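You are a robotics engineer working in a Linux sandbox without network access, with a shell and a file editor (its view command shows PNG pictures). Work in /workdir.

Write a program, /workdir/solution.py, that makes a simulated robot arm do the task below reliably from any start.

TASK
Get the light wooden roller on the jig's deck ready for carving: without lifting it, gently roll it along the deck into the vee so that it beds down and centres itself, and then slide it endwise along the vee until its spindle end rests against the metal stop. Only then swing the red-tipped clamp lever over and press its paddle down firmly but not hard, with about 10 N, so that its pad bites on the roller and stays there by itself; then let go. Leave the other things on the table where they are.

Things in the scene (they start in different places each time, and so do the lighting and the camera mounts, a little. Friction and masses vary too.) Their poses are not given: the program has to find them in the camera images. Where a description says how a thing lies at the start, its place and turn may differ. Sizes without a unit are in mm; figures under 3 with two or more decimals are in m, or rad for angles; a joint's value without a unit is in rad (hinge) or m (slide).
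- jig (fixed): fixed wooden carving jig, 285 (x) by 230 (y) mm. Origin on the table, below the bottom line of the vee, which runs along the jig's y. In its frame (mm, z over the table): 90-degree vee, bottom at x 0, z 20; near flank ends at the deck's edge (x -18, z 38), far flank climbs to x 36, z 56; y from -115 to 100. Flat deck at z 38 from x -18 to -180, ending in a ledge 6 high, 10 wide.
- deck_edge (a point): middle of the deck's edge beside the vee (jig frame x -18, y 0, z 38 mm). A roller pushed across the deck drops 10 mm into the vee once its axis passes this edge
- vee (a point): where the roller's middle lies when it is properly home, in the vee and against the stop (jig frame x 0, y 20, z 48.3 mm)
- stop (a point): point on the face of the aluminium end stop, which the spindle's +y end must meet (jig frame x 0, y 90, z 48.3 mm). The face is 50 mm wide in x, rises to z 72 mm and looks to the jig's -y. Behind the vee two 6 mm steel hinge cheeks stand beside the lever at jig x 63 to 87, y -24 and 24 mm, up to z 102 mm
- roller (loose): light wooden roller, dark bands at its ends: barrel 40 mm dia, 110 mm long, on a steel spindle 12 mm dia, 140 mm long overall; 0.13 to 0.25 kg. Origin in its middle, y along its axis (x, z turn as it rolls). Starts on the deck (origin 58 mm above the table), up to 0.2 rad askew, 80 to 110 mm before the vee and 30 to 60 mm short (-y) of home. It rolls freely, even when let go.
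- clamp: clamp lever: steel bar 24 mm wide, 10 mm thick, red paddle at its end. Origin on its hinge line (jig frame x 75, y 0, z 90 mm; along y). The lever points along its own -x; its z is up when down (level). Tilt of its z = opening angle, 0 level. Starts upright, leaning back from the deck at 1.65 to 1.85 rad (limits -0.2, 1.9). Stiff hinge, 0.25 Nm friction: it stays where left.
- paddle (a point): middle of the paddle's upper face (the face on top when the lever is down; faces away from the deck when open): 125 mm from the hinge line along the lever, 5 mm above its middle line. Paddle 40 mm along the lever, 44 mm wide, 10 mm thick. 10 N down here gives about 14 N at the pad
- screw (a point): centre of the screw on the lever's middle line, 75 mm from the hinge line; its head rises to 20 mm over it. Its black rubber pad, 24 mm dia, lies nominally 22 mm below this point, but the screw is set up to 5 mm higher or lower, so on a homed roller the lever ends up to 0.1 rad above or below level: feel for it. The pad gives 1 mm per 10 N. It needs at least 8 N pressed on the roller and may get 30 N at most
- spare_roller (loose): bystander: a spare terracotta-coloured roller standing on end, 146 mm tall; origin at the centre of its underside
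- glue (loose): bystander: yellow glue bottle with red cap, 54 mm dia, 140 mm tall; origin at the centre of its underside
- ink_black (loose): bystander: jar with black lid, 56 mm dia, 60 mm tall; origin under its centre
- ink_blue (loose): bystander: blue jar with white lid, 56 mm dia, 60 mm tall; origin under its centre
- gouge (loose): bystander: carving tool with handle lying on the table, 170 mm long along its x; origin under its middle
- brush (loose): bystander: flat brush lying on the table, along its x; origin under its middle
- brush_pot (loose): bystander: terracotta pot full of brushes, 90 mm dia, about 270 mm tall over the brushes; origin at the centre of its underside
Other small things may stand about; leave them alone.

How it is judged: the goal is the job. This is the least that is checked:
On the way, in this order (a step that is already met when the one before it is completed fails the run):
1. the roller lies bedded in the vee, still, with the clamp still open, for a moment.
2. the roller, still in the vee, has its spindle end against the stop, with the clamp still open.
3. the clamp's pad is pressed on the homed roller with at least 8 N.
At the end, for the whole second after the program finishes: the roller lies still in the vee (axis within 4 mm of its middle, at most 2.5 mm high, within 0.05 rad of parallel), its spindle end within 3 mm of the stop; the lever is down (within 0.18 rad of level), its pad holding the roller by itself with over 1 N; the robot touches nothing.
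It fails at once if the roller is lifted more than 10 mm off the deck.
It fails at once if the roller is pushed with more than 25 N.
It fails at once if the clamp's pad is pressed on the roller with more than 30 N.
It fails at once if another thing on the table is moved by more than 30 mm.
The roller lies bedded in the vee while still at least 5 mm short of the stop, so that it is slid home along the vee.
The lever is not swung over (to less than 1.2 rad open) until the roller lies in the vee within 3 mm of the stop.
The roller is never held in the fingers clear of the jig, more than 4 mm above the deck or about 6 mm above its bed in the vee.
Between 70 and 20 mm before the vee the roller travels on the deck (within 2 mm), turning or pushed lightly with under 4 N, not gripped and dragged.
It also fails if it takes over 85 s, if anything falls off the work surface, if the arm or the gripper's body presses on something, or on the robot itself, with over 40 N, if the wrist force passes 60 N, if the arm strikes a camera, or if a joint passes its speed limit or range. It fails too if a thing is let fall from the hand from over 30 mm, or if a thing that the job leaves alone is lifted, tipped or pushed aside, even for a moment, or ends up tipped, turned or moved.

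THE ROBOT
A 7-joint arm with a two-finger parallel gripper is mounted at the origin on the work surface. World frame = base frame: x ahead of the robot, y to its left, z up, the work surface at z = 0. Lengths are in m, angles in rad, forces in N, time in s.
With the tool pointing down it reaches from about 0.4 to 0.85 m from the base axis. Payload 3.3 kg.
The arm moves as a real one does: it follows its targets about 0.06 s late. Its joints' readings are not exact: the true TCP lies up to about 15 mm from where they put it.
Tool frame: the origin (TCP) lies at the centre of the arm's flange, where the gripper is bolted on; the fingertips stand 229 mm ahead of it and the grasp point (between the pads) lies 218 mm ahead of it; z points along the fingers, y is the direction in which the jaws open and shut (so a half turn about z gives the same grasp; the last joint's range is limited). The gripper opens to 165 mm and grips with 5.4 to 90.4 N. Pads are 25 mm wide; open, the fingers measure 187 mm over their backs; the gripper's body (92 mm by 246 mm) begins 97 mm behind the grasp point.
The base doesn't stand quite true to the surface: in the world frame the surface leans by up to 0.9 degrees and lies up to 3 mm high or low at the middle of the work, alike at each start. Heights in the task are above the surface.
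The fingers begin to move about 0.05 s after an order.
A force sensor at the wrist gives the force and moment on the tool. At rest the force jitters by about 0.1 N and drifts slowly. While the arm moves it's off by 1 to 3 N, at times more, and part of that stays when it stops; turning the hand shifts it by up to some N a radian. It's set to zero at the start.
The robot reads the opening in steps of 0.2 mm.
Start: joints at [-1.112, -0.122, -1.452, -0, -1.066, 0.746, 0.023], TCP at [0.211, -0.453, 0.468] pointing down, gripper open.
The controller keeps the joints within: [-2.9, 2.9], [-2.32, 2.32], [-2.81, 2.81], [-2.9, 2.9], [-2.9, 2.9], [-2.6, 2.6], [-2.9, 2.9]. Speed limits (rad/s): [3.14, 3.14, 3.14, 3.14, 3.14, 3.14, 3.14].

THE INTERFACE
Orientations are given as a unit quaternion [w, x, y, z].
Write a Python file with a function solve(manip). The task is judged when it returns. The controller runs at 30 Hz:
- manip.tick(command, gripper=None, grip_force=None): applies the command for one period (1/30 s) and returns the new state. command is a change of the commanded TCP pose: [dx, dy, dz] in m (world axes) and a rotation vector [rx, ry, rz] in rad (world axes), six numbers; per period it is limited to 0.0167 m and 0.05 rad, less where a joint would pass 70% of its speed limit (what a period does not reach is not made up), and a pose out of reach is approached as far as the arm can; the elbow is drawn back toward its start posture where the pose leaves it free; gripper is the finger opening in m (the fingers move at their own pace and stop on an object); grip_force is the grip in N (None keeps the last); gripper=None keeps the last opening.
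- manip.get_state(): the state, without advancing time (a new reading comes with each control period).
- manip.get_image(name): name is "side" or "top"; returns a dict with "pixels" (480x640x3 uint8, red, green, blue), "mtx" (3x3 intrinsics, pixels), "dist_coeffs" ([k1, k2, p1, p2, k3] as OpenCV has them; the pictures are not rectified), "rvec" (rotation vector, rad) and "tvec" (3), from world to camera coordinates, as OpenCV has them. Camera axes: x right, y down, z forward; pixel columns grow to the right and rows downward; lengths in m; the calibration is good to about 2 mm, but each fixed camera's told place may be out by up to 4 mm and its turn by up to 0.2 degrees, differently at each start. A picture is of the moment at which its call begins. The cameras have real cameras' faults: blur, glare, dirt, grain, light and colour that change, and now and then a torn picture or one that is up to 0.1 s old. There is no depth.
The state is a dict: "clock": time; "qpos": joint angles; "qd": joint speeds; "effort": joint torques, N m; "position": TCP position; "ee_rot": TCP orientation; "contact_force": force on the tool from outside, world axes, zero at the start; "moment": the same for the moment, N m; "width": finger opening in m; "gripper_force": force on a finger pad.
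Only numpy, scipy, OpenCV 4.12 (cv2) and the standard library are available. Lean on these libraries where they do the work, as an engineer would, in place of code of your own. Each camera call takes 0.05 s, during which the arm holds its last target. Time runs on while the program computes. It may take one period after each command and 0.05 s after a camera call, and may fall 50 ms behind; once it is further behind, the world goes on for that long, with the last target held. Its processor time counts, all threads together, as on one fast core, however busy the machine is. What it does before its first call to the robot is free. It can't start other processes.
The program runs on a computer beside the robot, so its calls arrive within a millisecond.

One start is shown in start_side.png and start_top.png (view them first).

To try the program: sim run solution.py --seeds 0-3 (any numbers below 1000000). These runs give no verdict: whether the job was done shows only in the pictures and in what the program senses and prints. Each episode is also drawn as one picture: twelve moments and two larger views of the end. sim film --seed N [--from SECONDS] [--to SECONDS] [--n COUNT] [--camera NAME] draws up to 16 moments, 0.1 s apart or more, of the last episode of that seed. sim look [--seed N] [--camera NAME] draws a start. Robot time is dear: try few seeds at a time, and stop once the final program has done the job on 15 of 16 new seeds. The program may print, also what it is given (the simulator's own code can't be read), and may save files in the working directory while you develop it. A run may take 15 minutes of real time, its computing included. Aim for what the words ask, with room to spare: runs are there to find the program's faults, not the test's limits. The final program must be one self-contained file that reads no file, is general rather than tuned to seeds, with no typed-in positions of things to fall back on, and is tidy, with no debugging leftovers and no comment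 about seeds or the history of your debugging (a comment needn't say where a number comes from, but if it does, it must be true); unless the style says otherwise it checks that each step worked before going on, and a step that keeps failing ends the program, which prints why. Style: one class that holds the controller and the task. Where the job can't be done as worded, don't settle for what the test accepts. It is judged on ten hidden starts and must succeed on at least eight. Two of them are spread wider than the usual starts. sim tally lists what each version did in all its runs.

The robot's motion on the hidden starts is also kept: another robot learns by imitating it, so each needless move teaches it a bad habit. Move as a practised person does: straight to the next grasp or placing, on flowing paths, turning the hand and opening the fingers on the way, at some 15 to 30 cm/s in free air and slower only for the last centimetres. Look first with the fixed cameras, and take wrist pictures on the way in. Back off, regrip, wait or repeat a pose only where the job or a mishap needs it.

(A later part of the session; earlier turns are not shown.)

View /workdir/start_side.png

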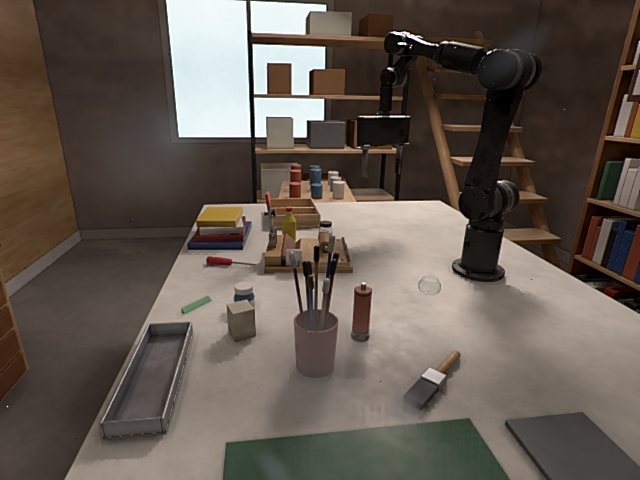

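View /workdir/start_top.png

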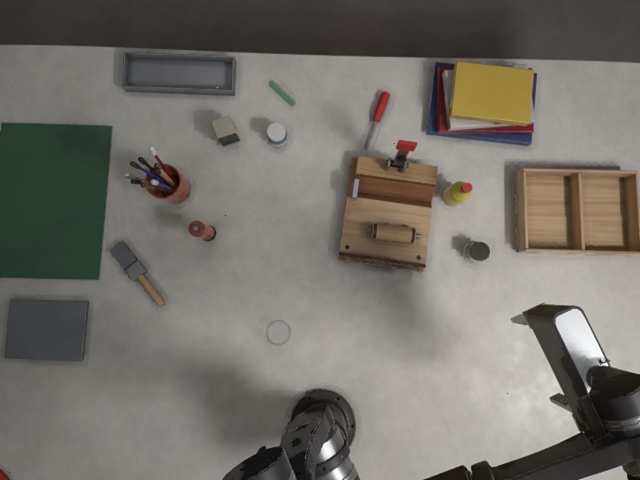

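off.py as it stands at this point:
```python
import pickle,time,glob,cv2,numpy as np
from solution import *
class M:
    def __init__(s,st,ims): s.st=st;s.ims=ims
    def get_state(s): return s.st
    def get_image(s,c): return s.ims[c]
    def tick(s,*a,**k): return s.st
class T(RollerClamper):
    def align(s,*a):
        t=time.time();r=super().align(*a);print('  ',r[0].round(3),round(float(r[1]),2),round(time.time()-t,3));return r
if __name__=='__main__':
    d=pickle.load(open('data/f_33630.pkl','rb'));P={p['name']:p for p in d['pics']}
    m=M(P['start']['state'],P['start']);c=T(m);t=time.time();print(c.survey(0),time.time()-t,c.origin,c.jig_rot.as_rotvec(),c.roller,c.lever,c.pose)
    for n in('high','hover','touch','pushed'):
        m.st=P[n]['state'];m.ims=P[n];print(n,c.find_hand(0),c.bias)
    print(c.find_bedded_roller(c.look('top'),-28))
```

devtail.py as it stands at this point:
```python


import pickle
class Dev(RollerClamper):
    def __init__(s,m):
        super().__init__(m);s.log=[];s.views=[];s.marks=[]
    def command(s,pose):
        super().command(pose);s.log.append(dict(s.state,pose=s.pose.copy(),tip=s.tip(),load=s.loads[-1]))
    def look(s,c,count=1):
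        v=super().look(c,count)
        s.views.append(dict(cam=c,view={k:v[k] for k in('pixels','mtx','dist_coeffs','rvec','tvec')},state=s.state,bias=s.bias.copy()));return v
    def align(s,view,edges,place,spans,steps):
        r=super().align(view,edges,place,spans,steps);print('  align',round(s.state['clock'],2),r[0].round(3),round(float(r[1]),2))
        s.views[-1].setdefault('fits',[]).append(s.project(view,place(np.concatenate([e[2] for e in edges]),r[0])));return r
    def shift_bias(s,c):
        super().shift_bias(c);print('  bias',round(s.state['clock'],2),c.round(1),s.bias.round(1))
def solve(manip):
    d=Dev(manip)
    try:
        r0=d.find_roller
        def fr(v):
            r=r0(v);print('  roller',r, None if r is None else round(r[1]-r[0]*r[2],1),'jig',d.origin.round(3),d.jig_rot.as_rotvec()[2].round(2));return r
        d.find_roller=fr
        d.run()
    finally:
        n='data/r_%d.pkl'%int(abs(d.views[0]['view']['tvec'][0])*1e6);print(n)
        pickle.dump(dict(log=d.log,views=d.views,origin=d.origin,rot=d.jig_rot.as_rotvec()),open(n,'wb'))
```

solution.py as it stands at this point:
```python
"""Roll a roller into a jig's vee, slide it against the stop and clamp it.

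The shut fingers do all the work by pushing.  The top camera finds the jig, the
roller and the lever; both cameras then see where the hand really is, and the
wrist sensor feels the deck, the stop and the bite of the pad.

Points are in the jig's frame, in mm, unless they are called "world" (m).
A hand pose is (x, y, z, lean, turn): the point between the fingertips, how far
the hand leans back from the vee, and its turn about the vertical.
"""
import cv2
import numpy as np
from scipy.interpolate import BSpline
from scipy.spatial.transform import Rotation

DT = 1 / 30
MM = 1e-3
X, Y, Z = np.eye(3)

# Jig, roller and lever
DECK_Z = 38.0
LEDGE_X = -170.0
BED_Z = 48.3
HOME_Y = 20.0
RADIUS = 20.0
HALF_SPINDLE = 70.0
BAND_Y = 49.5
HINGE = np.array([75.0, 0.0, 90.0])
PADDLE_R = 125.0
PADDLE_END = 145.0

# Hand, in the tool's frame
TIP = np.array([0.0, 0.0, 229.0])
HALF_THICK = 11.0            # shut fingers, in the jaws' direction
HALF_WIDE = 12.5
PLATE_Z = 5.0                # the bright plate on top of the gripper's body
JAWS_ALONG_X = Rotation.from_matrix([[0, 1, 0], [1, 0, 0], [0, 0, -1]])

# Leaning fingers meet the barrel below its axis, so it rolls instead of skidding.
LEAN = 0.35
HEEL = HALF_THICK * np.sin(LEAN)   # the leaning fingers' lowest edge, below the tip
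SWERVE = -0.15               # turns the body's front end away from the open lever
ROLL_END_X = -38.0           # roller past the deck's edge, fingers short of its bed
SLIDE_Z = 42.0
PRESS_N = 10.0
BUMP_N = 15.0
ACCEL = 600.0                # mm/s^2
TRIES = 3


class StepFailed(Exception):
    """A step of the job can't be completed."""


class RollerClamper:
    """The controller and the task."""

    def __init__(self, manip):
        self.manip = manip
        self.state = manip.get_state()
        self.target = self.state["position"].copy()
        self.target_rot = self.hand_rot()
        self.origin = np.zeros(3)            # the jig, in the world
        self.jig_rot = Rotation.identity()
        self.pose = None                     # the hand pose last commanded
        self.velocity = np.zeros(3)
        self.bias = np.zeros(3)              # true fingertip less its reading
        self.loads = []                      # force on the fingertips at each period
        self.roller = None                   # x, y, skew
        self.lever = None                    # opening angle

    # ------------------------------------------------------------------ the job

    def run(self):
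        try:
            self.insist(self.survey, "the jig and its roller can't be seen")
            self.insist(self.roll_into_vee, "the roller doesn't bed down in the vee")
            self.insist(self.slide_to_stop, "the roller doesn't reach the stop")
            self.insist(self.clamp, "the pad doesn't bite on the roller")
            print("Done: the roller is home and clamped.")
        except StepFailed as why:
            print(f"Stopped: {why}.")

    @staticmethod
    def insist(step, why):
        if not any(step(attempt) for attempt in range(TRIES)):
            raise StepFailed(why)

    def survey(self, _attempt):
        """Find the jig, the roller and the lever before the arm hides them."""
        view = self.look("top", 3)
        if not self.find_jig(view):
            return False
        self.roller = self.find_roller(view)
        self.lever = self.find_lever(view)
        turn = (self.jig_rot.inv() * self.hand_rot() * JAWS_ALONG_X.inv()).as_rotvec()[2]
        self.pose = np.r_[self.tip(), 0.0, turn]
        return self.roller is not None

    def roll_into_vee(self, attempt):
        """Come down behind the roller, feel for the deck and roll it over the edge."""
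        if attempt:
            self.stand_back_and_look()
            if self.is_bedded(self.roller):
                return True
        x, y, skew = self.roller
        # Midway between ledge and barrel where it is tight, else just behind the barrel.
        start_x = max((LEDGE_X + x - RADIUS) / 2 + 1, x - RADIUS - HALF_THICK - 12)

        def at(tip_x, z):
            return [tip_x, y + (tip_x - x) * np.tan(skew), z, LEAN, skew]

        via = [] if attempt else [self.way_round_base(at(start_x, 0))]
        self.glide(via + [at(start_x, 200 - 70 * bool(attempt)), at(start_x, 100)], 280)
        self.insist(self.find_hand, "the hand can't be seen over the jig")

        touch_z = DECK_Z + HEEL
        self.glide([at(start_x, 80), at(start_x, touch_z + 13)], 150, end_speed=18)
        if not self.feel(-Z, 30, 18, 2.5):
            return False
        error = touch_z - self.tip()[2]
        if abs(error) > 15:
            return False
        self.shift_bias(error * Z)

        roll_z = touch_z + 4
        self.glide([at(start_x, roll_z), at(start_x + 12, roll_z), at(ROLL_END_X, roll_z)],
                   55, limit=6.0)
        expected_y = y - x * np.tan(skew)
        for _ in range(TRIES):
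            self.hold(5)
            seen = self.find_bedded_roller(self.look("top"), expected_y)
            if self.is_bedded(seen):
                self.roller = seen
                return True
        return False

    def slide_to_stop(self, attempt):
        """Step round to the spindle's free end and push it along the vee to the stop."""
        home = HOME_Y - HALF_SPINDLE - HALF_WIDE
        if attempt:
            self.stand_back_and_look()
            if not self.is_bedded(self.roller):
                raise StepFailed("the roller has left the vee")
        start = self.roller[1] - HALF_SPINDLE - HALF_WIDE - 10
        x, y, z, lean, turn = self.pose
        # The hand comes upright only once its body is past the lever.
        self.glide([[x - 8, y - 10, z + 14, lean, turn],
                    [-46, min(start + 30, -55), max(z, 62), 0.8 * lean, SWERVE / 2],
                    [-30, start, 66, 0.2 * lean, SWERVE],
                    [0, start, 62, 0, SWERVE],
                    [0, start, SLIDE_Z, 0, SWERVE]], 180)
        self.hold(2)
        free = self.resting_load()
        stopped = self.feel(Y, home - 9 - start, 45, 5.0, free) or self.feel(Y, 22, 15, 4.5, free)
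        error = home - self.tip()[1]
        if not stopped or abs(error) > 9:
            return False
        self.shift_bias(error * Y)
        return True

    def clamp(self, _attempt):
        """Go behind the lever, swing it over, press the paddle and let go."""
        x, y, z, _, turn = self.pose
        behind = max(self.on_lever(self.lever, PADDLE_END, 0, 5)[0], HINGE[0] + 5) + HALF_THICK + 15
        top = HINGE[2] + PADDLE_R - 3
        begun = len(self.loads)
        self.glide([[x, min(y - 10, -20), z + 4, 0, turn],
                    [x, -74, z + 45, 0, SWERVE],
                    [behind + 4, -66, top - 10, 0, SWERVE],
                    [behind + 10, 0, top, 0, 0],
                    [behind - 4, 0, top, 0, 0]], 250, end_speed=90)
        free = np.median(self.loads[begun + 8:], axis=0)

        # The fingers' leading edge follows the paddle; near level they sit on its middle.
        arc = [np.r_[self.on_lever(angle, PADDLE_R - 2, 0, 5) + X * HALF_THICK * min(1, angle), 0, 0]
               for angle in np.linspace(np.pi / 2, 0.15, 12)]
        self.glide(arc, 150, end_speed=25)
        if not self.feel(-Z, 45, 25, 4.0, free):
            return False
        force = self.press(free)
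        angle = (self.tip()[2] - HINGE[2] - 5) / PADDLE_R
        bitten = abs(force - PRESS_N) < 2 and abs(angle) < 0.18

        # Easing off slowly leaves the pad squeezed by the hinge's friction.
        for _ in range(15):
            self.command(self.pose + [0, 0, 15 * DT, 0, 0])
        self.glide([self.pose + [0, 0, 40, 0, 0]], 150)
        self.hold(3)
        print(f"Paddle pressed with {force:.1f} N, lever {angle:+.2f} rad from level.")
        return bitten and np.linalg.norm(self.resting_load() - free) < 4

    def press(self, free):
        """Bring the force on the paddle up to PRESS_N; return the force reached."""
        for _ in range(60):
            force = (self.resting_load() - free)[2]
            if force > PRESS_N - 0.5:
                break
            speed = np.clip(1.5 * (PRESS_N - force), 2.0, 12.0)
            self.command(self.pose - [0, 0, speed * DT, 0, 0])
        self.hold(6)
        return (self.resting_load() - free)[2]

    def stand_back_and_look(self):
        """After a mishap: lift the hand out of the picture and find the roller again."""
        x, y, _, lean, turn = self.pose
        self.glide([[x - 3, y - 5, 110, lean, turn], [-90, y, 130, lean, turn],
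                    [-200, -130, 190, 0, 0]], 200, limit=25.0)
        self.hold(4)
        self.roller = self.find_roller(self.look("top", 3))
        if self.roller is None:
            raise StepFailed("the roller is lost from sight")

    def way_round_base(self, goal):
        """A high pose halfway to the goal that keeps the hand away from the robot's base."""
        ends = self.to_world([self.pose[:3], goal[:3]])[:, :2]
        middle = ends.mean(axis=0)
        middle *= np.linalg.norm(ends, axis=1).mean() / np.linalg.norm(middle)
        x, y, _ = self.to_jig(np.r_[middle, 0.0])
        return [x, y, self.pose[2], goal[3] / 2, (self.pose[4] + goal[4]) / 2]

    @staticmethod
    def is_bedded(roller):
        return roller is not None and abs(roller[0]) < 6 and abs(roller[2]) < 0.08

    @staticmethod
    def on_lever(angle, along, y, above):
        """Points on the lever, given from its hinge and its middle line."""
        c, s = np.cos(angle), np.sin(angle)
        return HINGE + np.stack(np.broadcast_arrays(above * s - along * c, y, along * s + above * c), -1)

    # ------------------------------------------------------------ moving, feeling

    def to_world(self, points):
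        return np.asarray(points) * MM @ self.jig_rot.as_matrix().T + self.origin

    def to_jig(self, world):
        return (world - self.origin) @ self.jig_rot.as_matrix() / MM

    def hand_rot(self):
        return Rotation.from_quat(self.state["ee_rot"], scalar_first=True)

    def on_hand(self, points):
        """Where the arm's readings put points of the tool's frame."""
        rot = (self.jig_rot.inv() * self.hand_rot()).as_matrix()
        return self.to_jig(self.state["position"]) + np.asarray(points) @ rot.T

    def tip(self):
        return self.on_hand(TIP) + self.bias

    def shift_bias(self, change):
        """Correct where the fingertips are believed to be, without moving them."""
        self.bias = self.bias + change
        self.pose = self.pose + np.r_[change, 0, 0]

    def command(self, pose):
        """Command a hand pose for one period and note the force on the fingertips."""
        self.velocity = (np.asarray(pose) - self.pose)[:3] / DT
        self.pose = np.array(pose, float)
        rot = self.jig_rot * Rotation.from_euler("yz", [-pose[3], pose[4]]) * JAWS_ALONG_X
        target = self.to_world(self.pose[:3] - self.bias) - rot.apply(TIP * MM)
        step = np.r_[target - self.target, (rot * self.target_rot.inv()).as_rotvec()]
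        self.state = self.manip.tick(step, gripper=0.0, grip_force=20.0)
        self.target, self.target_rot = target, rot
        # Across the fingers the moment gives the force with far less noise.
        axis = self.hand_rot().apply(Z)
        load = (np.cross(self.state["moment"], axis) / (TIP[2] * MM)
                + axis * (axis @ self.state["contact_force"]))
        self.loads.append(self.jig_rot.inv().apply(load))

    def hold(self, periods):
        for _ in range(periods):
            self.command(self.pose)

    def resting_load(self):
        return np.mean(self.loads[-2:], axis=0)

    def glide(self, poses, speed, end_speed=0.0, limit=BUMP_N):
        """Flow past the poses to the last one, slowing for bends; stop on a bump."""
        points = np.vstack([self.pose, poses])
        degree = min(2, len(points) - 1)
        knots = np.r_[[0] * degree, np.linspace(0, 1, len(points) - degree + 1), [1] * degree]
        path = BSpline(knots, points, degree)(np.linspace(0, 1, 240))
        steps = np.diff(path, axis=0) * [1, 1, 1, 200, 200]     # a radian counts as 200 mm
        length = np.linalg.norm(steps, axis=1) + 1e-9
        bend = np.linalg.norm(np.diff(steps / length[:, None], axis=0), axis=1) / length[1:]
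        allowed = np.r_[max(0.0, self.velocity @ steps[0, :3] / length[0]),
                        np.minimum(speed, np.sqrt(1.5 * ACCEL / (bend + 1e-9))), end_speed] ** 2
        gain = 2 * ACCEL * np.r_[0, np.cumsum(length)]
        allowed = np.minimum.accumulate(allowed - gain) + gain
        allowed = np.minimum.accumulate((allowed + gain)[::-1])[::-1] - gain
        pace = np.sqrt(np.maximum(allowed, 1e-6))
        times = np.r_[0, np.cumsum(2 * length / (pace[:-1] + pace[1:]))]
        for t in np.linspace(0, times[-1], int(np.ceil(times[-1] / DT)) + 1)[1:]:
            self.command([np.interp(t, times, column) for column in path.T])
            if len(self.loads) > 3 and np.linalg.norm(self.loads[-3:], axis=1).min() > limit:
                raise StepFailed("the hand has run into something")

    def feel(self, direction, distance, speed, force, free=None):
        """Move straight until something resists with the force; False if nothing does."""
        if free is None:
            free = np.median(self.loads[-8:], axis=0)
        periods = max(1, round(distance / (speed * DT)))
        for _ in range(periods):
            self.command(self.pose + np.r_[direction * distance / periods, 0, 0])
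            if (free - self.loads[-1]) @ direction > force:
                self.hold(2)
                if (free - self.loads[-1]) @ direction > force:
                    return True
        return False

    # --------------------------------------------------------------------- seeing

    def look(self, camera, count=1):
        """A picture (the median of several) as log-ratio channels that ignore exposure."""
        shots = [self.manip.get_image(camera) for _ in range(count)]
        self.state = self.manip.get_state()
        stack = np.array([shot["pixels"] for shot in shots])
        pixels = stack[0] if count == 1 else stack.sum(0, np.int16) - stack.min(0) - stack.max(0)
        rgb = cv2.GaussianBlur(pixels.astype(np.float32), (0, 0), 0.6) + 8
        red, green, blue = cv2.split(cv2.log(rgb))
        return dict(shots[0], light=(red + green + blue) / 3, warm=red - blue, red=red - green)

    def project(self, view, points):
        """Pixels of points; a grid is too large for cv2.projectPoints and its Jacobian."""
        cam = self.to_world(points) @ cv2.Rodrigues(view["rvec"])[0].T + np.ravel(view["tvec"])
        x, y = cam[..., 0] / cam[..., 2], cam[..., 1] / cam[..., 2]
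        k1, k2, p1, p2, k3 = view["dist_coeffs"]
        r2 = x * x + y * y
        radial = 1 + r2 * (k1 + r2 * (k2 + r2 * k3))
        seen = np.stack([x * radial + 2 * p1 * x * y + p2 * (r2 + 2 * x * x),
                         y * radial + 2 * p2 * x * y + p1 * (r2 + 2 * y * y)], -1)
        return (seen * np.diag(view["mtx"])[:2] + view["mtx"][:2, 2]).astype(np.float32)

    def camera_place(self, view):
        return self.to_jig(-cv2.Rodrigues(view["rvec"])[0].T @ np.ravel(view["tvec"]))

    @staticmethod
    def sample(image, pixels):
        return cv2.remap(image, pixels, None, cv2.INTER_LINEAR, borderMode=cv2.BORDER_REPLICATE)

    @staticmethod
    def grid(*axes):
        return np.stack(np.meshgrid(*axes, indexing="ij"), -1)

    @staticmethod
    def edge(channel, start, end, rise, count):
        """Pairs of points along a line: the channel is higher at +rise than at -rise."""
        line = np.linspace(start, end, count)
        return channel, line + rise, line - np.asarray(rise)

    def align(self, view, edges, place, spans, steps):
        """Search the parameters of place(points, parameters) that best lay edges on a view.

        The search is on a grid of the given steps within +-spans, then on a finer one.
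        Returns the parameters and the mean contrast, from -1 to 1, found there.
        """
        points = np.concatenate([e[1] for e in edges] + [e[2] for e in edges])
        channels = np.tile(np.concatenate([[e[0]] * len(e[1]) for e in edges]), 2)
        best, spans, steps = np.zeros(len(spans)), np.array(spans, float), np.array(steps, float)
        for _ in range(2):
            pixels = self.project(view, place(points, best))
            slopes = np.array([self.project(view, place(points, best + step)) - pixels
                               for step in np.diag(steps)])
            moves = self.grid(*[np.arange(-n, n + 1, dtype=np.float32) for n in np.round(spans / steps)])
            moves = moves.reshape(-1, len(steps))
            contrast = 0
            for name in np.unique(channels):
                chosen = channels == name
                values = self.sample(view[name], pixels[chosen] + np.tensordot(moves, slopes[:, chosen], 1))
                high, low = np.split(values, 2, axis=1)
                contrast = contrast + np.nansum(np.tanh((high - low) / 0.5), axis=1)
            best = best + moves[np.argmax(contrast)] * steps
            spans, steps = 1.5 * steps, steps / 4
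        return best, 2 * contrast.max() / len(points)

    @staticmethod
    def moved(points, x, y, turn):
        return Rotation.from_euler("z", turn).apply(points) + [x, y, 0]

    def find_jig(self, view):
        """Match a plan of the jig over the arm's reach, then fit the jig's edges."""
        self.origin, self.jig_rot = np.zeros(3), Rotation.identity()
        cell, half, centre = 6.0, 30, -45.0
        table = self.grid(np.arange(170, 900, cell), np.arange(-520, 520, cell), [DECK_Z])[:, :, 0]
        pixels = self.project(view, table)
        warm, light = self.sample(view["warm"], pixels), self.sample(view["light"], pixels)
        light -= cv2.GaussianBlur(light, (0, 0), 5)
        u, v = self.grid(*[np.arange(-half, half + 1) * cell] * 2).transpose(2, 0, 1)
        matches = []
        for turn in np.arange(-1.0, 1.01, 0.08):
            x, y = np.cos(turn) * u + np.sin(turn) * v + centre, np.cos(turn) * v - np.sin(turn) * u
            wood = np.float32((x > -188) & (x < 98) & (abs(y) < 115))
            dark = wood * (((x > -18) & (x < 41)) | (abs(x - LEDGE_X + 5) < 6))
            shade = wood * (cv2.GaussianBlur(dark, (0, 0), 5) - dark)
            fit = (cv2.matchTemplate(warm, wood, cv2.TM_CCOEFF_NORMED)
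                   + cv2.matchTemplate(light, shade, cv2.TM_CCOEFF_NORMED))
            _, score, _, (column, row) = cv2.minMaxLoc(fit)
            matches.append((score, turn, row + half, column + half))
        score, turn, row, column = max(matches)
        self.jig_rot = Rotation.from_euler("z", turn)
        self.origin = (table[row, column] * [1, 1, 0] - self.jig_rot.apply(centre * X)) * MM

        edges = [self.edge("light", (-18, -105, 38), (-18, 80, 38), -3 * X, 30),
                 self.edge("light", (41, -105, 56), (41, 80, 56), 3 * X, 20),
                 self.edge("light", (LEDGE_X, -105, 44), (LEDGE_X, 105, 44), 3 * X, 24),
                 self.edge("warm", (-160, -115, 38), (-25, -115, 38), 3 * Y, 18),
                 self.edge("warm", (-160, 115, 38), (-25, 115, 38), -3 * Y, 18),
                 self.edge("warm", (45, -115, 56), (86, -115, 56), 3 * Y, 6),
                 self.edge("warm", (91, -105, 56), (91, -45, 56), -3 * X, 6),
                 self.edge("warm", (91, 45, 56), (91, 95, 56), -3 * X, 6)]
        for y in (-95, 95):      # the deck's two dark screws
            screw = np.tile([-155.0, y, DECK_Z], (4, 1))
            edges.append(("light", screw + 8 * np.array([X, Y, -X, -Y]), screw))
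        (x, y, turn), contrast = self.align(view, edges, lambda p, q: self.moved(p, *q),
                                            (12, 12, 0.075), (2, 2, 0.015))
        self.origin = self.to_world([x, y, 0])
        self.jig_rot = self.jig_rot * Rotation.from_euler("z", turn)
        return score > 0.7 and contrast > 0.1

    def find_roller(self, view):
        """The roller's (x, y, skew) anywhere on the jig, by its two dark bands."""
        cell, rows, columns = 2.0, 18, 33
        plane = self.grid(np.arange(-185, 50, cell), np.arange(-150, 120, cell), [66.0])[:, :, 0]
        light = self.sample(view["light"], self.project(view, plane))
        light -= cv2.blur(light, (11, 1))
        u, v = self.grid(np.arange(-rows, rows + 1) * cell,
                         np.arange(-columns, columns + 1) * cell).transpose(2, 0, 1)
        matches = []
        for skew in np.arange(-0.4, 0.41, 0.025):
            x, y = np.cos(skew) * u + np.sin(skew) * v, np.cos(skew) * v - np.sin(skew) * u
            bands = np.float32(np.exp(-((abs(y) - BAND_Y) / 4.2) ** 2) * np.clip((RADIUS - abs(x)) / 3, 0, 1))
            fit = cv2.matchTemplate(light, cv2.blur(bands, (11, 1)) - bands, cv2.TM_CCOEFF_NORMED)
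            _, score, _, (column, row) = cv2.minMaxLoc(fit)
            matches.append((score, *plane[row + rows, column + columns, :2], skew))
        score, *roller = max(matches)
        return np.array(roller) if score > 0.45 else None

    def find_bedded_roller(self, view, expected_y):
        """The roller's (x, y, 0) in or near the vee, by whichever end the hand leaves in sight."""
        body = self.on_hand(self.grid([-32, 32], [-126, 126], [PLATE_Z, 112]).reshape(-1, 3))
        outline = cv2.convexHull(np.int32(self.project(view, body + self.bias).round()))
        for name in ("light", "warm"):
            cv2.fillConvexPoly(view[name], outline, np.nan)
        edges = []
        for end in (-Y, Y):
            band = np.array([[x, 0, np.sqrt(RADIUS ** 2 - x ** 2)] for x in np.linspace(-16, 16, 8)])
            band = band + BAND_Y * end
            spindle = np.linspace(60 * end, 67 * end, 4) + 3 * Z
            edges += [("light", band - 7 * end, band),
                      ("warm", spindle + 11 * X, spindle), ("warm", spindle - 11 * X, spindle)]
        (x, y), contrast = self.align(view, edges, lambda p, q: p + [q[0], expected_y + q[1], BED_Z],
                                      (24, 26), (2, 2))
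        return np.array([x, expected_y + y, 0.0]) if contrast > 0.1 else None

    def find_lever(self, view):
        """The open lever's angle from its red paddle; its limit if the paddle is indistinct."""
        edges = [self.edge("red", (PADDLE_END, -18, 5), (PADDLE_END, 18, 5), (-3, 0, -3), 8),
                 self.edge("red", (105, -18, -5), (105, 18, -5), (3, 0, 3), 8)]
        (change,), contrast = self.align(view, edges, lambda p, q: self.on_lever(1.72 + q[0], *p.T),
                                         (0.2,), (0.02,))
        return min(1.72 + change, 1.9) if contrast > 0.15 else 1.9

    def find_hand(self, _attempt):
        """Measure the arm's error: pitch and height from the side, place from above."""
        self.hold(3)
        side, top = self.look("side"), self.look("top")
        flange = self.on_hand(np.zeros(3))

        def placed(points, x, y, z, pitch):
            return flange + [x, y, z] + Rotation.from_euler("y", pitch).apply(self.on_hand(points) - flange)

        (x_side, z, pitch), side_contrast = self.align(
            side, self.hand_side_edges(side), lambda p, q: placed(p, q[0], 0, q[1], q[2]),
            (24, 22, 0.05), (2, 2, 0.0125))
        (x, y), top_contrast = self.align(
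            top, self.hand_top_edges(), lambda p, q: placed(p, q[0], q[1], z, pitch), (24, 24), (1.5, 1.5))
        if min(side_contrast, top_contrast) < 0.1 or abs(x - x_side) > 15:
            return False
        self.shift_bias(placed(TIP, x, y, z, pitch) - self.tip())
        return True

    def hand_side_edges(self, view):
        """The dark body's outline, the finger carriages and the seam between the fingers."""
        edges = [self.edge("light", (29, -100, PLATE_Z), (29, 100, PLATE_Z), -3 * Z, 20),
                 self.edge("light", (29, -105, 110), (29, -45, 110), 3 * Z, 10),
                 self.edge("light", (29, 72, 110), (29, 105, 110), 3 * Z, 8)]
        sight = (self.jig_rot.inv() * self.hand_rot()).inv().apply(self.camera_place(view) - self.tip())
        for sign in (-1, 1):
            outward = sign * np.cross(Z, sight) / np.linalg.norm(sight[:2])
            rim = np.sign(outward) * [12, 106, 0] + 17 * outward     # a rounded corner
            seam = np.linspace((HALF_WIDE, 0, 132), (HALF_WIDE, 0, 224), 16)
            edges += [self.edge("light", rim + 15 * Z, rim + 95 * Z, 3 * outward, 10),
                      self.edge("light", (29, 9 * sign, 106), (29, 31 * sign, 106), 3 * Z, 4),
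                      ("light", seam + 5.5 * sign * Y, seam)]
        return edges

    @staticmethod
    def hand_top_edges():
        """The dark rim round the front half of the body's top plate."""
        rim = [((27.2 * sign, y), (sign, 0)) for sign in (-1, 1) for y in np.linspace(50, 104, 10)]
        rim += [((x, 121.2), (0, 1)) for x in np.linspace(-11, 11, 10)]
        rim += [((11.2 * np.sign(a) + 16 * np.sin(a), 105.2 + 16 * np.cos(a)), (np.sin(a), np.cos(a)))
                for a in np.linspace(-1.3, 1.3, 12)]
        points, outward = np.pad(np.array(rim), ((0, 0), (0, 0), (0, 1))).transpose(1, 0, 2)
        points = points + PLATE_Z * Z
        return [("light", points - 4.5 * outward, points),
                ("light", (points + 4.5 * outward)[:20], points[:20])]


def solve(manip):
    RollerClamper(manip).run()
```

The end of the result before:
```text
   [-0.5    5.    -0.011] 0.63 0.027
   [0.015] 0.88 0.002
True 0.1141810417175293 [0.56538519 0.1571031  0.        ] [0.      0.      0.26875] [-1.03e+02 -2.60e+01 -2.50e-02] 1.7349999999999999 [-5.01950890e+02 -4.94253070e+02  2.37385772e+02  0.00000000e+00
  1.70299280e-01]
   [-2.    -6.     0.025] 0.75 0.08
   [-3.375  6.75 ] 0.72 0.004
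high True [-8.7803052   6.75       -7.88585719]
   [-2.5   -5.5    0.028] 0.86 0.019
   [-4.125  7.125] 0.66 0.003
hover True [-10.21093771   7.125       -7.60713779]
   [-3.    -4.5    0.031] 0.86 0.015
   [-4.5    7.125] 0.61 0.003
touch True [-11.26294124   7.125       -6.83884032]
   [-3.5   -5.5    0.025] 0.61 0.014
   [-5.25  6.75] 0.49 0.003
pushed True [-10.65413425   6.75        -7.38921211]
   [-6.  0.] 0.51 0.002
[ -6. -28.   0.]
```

```bash
cd /workdir; cat > show.py <<'E'
import pickle,sys,cv2,numpy as np
rows=[]
for f in sys.argv[1:]:
    d=pickle.load(open(f,'rb'));r=[]
    for v in d['views'][:6]:
        F=np.concatenate(v.get('fits',[np.array([[320,200.]])]));c=((F.min(0)+F.max(0))/2).round()
        o=cv2.resize(cv2.getRectSubPix(v['view']['pixels'][...,::-1].copy(),(131,131),tuple(map(float,c))),None,fx=3,fy=3,interpolation=cv2.INTER_CUBIC)
        for p in F: cv2.circle(o,tuple(((p-c+65.5)*3).astype(int)),1,(0,255,0),-1)
        r.append(o)
    rows.append(np.hstack((r+[r[0]*0]*5)[:5]))
cv2.imwrite('v.png',np.vstack(rows))
E
cat > plot.py <<'E'
import pickle,sys,cv2,numpy as np
rows=[]
for f in sys.argv[1:]:
    L=pickle.load(open(f,'rb'))['log'];t=np.array([l['clock'] for l in L]);o=np.full((420,1800,3),255,np.uint8)
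    X=t*1800/max(22,t[-1])
    for s in range(int(t[-1])+1): x=int(s*1800/max(22,t[-1]));cv2.line(o,(x,0),(x,420),(225,)*3);cv2.putText(o,str(s),(x,415),0,.4,(0,0,0))
    for F in(-5,0,5,10): cv2.line(o,(0,130-F*10),(1800,130-F*10),(200,)*3)
    for i,c in enumerate([(0,0,255),(0,160,0),(255,0,0)]):
        cv2.polylines(o,[np.int32(np.c_[X,130-10*np.array([l['load'][i] for l in L])])],False,c)
        cv2.polylines(o,[np.int32(np.c_[X,330-.45*np.array([l['tip'][i] for l in L])])],False,c)
    P=np.array([l['tip'] for l in L]);v=np.linalg.norm(np.diff(P,axis=0),axis=1)/np.diff(t)
    cv2.polylines(o,[np.int32(np.c_[X[1:],400-v*.4])],False,(0,0,0));rows.append(o)
cv2.imwrite('v2.png',np.vstack(rows))
E
cat solution.py devtail.py > dev.py; sim run dev.py --seeds 0,130,119 2>&1 | tee out.txt; F=$(grep -o 'data/r_.*' out.txt); python3 show.py $F; python3 plot.py $F
```

View /workdir/v.png

View /workdir/v2.png

```text
seed 0: ran (6.22 s, 0.11 s of it while the program computed)
  peaks (forces smoothed over 0.04 s; joint_speed as a share of its limit): {'wrist_N': 8.7, 'joint_speed': 0.43}
  printed:
      align 0.15 [ 1.    -1.5   -0.011] 0.54
      roller [-89.  -12.    0.1] -3.1 jig [0.55  0.048 0.   ] -0.29
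      align 0.15 [0.02] 0.86
      align 3.24 [-3.    -6.5    0.022] 0.79
      align 3.24 [0.  1.5] 0.45
      bias 3.24 [-4.7  1.5 -8.2] [-4.7  1.5 -8.2]
      bias 4.89 [0.  0.  3.6] [-4.7  1.5 -4.5]
    Stopped: the hand has run into something.
    data/r_12587.pkl
seed 130: ran (5.53 s, 0.17 s of it while the program computed)
  peaks (forces smoothed over 0.04 s; joint_speed as a share of its limit): {'wrist_N': 10.48, 'joint_speed': 0.27}
  printed:
      align 0.15 [-1.     3.    -0.015] 0.58
      roller [-8.90000000e+01 -2.80000000e+01  3.33066907e-16] -28.0 jig [ 0.49  -0.129  0.   ] -0.06
      align 0.15 [0.05] 0.84
      align 2.5 [-0.5   -2.5    0.022] 0.69
      align 2.5 [-0.375  4.125] 0.68
      bias 2.5 [-5.1  4.1 -4.2] [-5.1  4.1 -4.2]
      bias 4.19 [0.  0.  3.4] [-5.1  4.1 -0.8]
    Stopped: the hand has run into something.
    data/r_2101.pkl
seed 119: ran (6.1 s, 0.18 s of it while the program computed)
  peaks (forces smoothed over 0.04 s; joint_speed as a share of its limit): {'wrist_N': 10.76, 'joint_speed': 0.45}
  printed:
      align 0.15 [ 1.5   -1.5   -0.015] 0.64
      roller [-89.  -40.   -0.2] -57.8 jig [ 0.593 -0.039  0.   ] -0.22
      align 0.15 [0.025] 0.87
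      align 3.02 [-6.    -9.5   -0.012] 0.52
      align 3.02 [-3.     3.375] 0.74
      bias 3.02 [-0.3  3.4 -8.5] [-0.3  3.4 -8.5]
      bias 4.77 [0.  0.  4.6] [-0.3  3.4 -4. ]
    Stopped: the hand has run into something.
    data/r_44672.pkl
seed 0 drawn, picture: /workdir/pics/film_7_0.png
seed 119 drawn, picture: /workdir/pics/film_7_119.png
seed 130 drawn, picture: /workdir/pics/film_7_130.png
3 run
```

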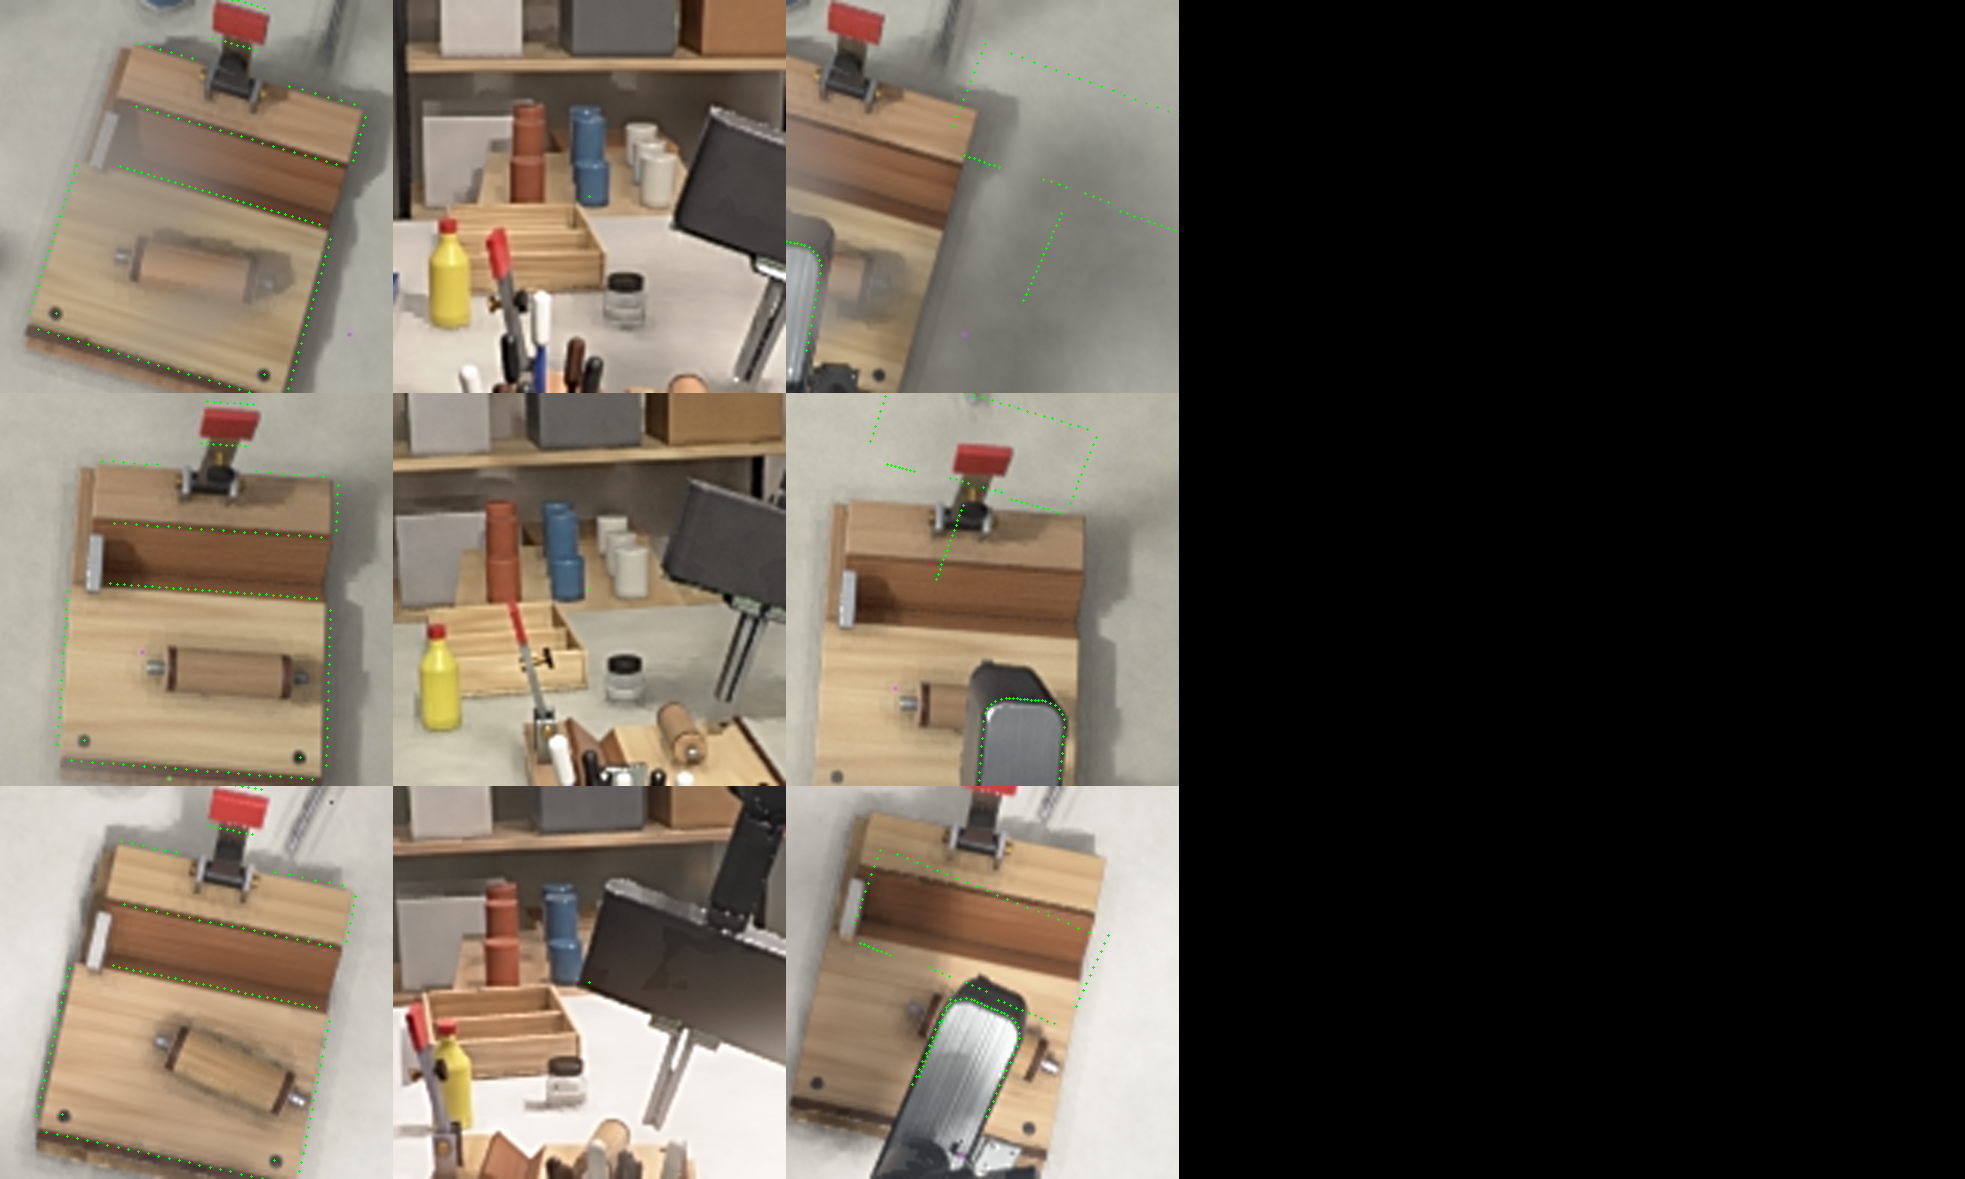

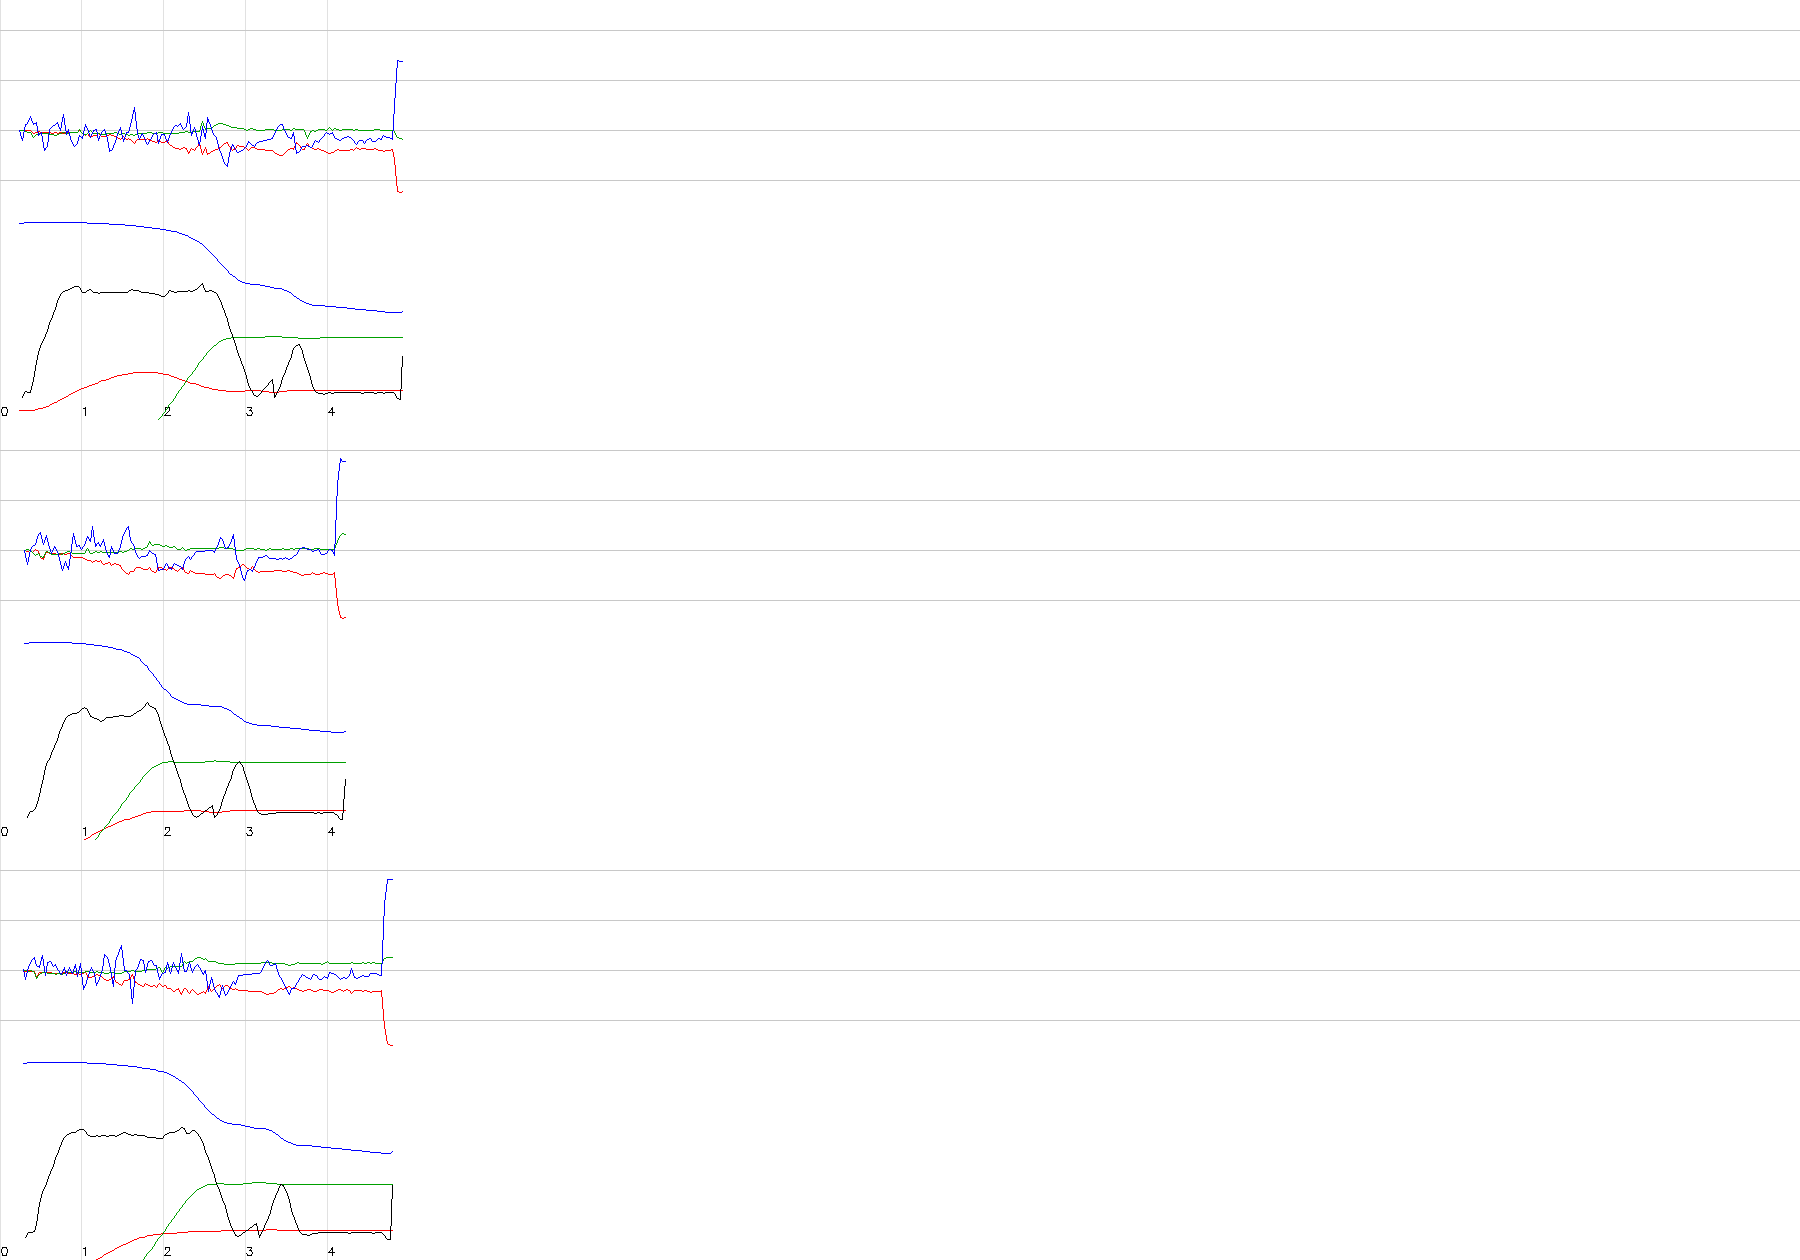

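```bash
cd /workdir; python3 - <<'E'
s=open('solution.py').read()
s=s.replace('''        for t in np.linspace(0, times[-1], int(np.ceil(times[-1] / DT)) + 1)[1:]:
            self.command([np.interp(t, times, column) for column in path.T])
            if len(self.loads) > 3 and np.linalg.norm(self.loads[-3:], axis=1).min() > limit:
''','''        lightest = np.inf
        for t in np.linspace(0, times[-1], int(np.ceil(times[-1] / DT)) + 1)[1:]:
            self.command([np.interp(t, times, column) for column in path.T])
            load = np.linalg.norm(self.loads[-3:], axis=1).min()
            lightest = min(lightest, load)
            if load > lightest + BUMP_N:
''').replace(", limit=BUMP_N","").replace(", limit=25.0","").replace("""at(ROLL_END_X, roll_z)],
                   55, limit=6.0)""","at(ROLL_END_X, roll_z)], 55)").replace("BUMP_N = 15.0","BUMP_N = 10.0").replace("touch_z + 13","touch_z + 11")
open('solution.py','w').write(s)
s=open('devtail.py').read()
s=s.replace("bias=s.bias.copy()));return v","bias=s.bias.copy()));v['n']=len(s.views)-1;return v").replace("s.views[-1].setdefault","s.views[view['n']].setdefault")
open('devtail.py','w').write(s)
E
cat > off2.py <<'E'
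import sys
from off import *
rows=[]
for f in sys.argv[1:]:
    d=pickle.load(open(f,'rb'));V=d['views'];m=M(V[1]['state'],dict(side=V[1]['view'],top=V[2]['view']))
    class U(RollerClamper):
        def align(s,view,edges,place,*a):
            r=super().align(view,edges,place,*a);print(' ',r[0].round(3),round(float(r[1]),2),end='')
            F=s.project(view,place(np.concatenate([e[2] for e in edges]),r[0]));c=((F.min(0)+F.max(0))/2).round()
            if len(r[0])==3:
                o=cv2.resize(cv2.getRectSubPix(view['pixels'][...,::-1].copy(),(121,121),tuple(map(float,c))),None,fx=4,fy=4,interpolation=cv2.INTER_CUBIC)
                for p in F: cv2.circle(o,tuple(((p-c+60.5)*4).astype(int)),1,(0,255,0),-1)
                rows.append(o)
            return r
    c=U(m);c.origin=d['origin'];c.jig_rot=Rotation.from_rotvec(d['rot']);c.pose=np.zeros(5);c.find_hand(0);print(f,c.bias.round(1))
rows+=[rows[0]*0]*(-len(rows)%4)
cv2.imwrite('v.png',np.vstack([np.hstack(rows[i:i+4]) for i in range(0,len(rows),4)]))
E
python3 off2.py $(grep -o 'data/r_.*' out.txt)
```

View /workdir/v.png

```text
  [-2.5   -6.5    0.022] 0.79  [0.    1.125] 0.44data/r_12587.pkl [-4.7  1.1 -8.2]
  [-0.5   -3.     0.019] 0.69  [0.    4.125] 0.69data/r_2101.pkl [-4.1  4.1 -4.4]
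  [-6.    -9.5   -0.012] 0.51  [-3.     3.375] 0.74data/r_44672.pkl [-0.3  3.4 -8.5]
```

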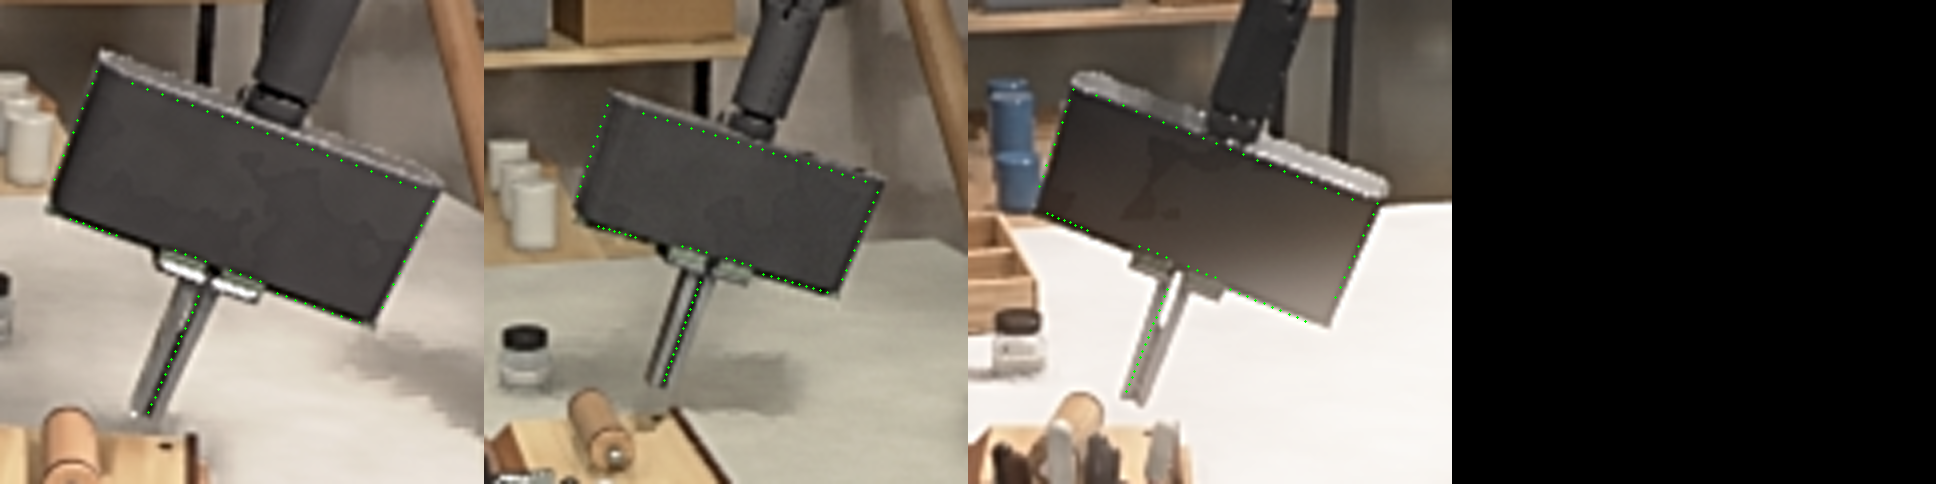

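```bash
cd /workdir; python3 - <<'E'
s=open('solution.py').read()
old=s[s.index("            seam = np.linspace("):s.index("        return edges\n\n    @staticmethod\n    def hand_top")]
new='''            root, tip = np.sign(outward) * [[HALF_WIDE, 13.5, 0], [HALF_WIDE, 9, 0]] + np.outer([132, 224], Z)
            seam = np.linspace((HALF_WIDE, 0, 180), (HALF_WIDE, 0, 224), 6)
            edges += [self.edge("light", rim + 15 * Z, rim + 95 * Z, 3 * outward, 12),
                      self.edge("light", root, tip, 3 * outward, 14),
                      ("light", seam + 5.5 * sign * Y, seam)]
'''
s=s.replace(old,new).replace("The dark body's outline, the finger carriages and the seam between the fingers.","The outline of the dark body and the tapered fingers, and the seam between the pads.")
open('solution.py','w').write(s)
E
python3 off.py; python3 off2.py $(grep -o 'data/r_.*' out.txt)
```

View /workdir/v.png

```text
   [-0.5    5.    -0.011] 0.63 0.021
   [0.015] 0.88 0.002
True 0.10327744483947754 [0.56538519 0.1571031  0.        ] [0.      0.      0.26875] [-1.03e+02 -2.60e+01 -2.50e-02] 1.7349999999999999 [-5.01950890e+02 -4.94253070e+02  2.37385772e+02  0.00000000e+00
  1.70299280e-01]
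   [-2.    -6.5    0.022] 0.72 0.038
   [-3.375  6.75 ] 0.72 0.005
high True [-8.10208681  6.75       -8.15752321]
   [-2.5   -5.5    0.025] 0.83 0.021
   [-4.5    7.125] 0.66 0.005
hover True [-9.90682663  7.125      -7.38147479]
   [-4.    -5.     0.022] 0.8 0.018
   [-4.125  7.125] 0.61 0.005
touch True [-8.85143065  7.125      -6.65939549]
   [-3.    -5.     0.031] 0.74 0.02
   [-5.625  6.75 ] 0.49 0.005
pushed True [-12.38741549   6.75        -7.34035945]
   [-6.5  0. ] 0.48 0.003
[ -6.5 -28.    0. ]
  [-2.5   -6.5    0.022] 0.79  [0.    1.125] 0.44data/r_12587.pkl [-4.7  1.1 -8.2]
  [-0.5   -2.5    0.019] 0.61  [0.    4.125] 0.68data/r_2101.pkl [-4.1  4.1 -3.9]
  [ -6.5   -10.      0.012] 0.69  [-3.375  3.375] 0.74data/r_44672.pkl [ -6.1   3.4 -10.9]
```

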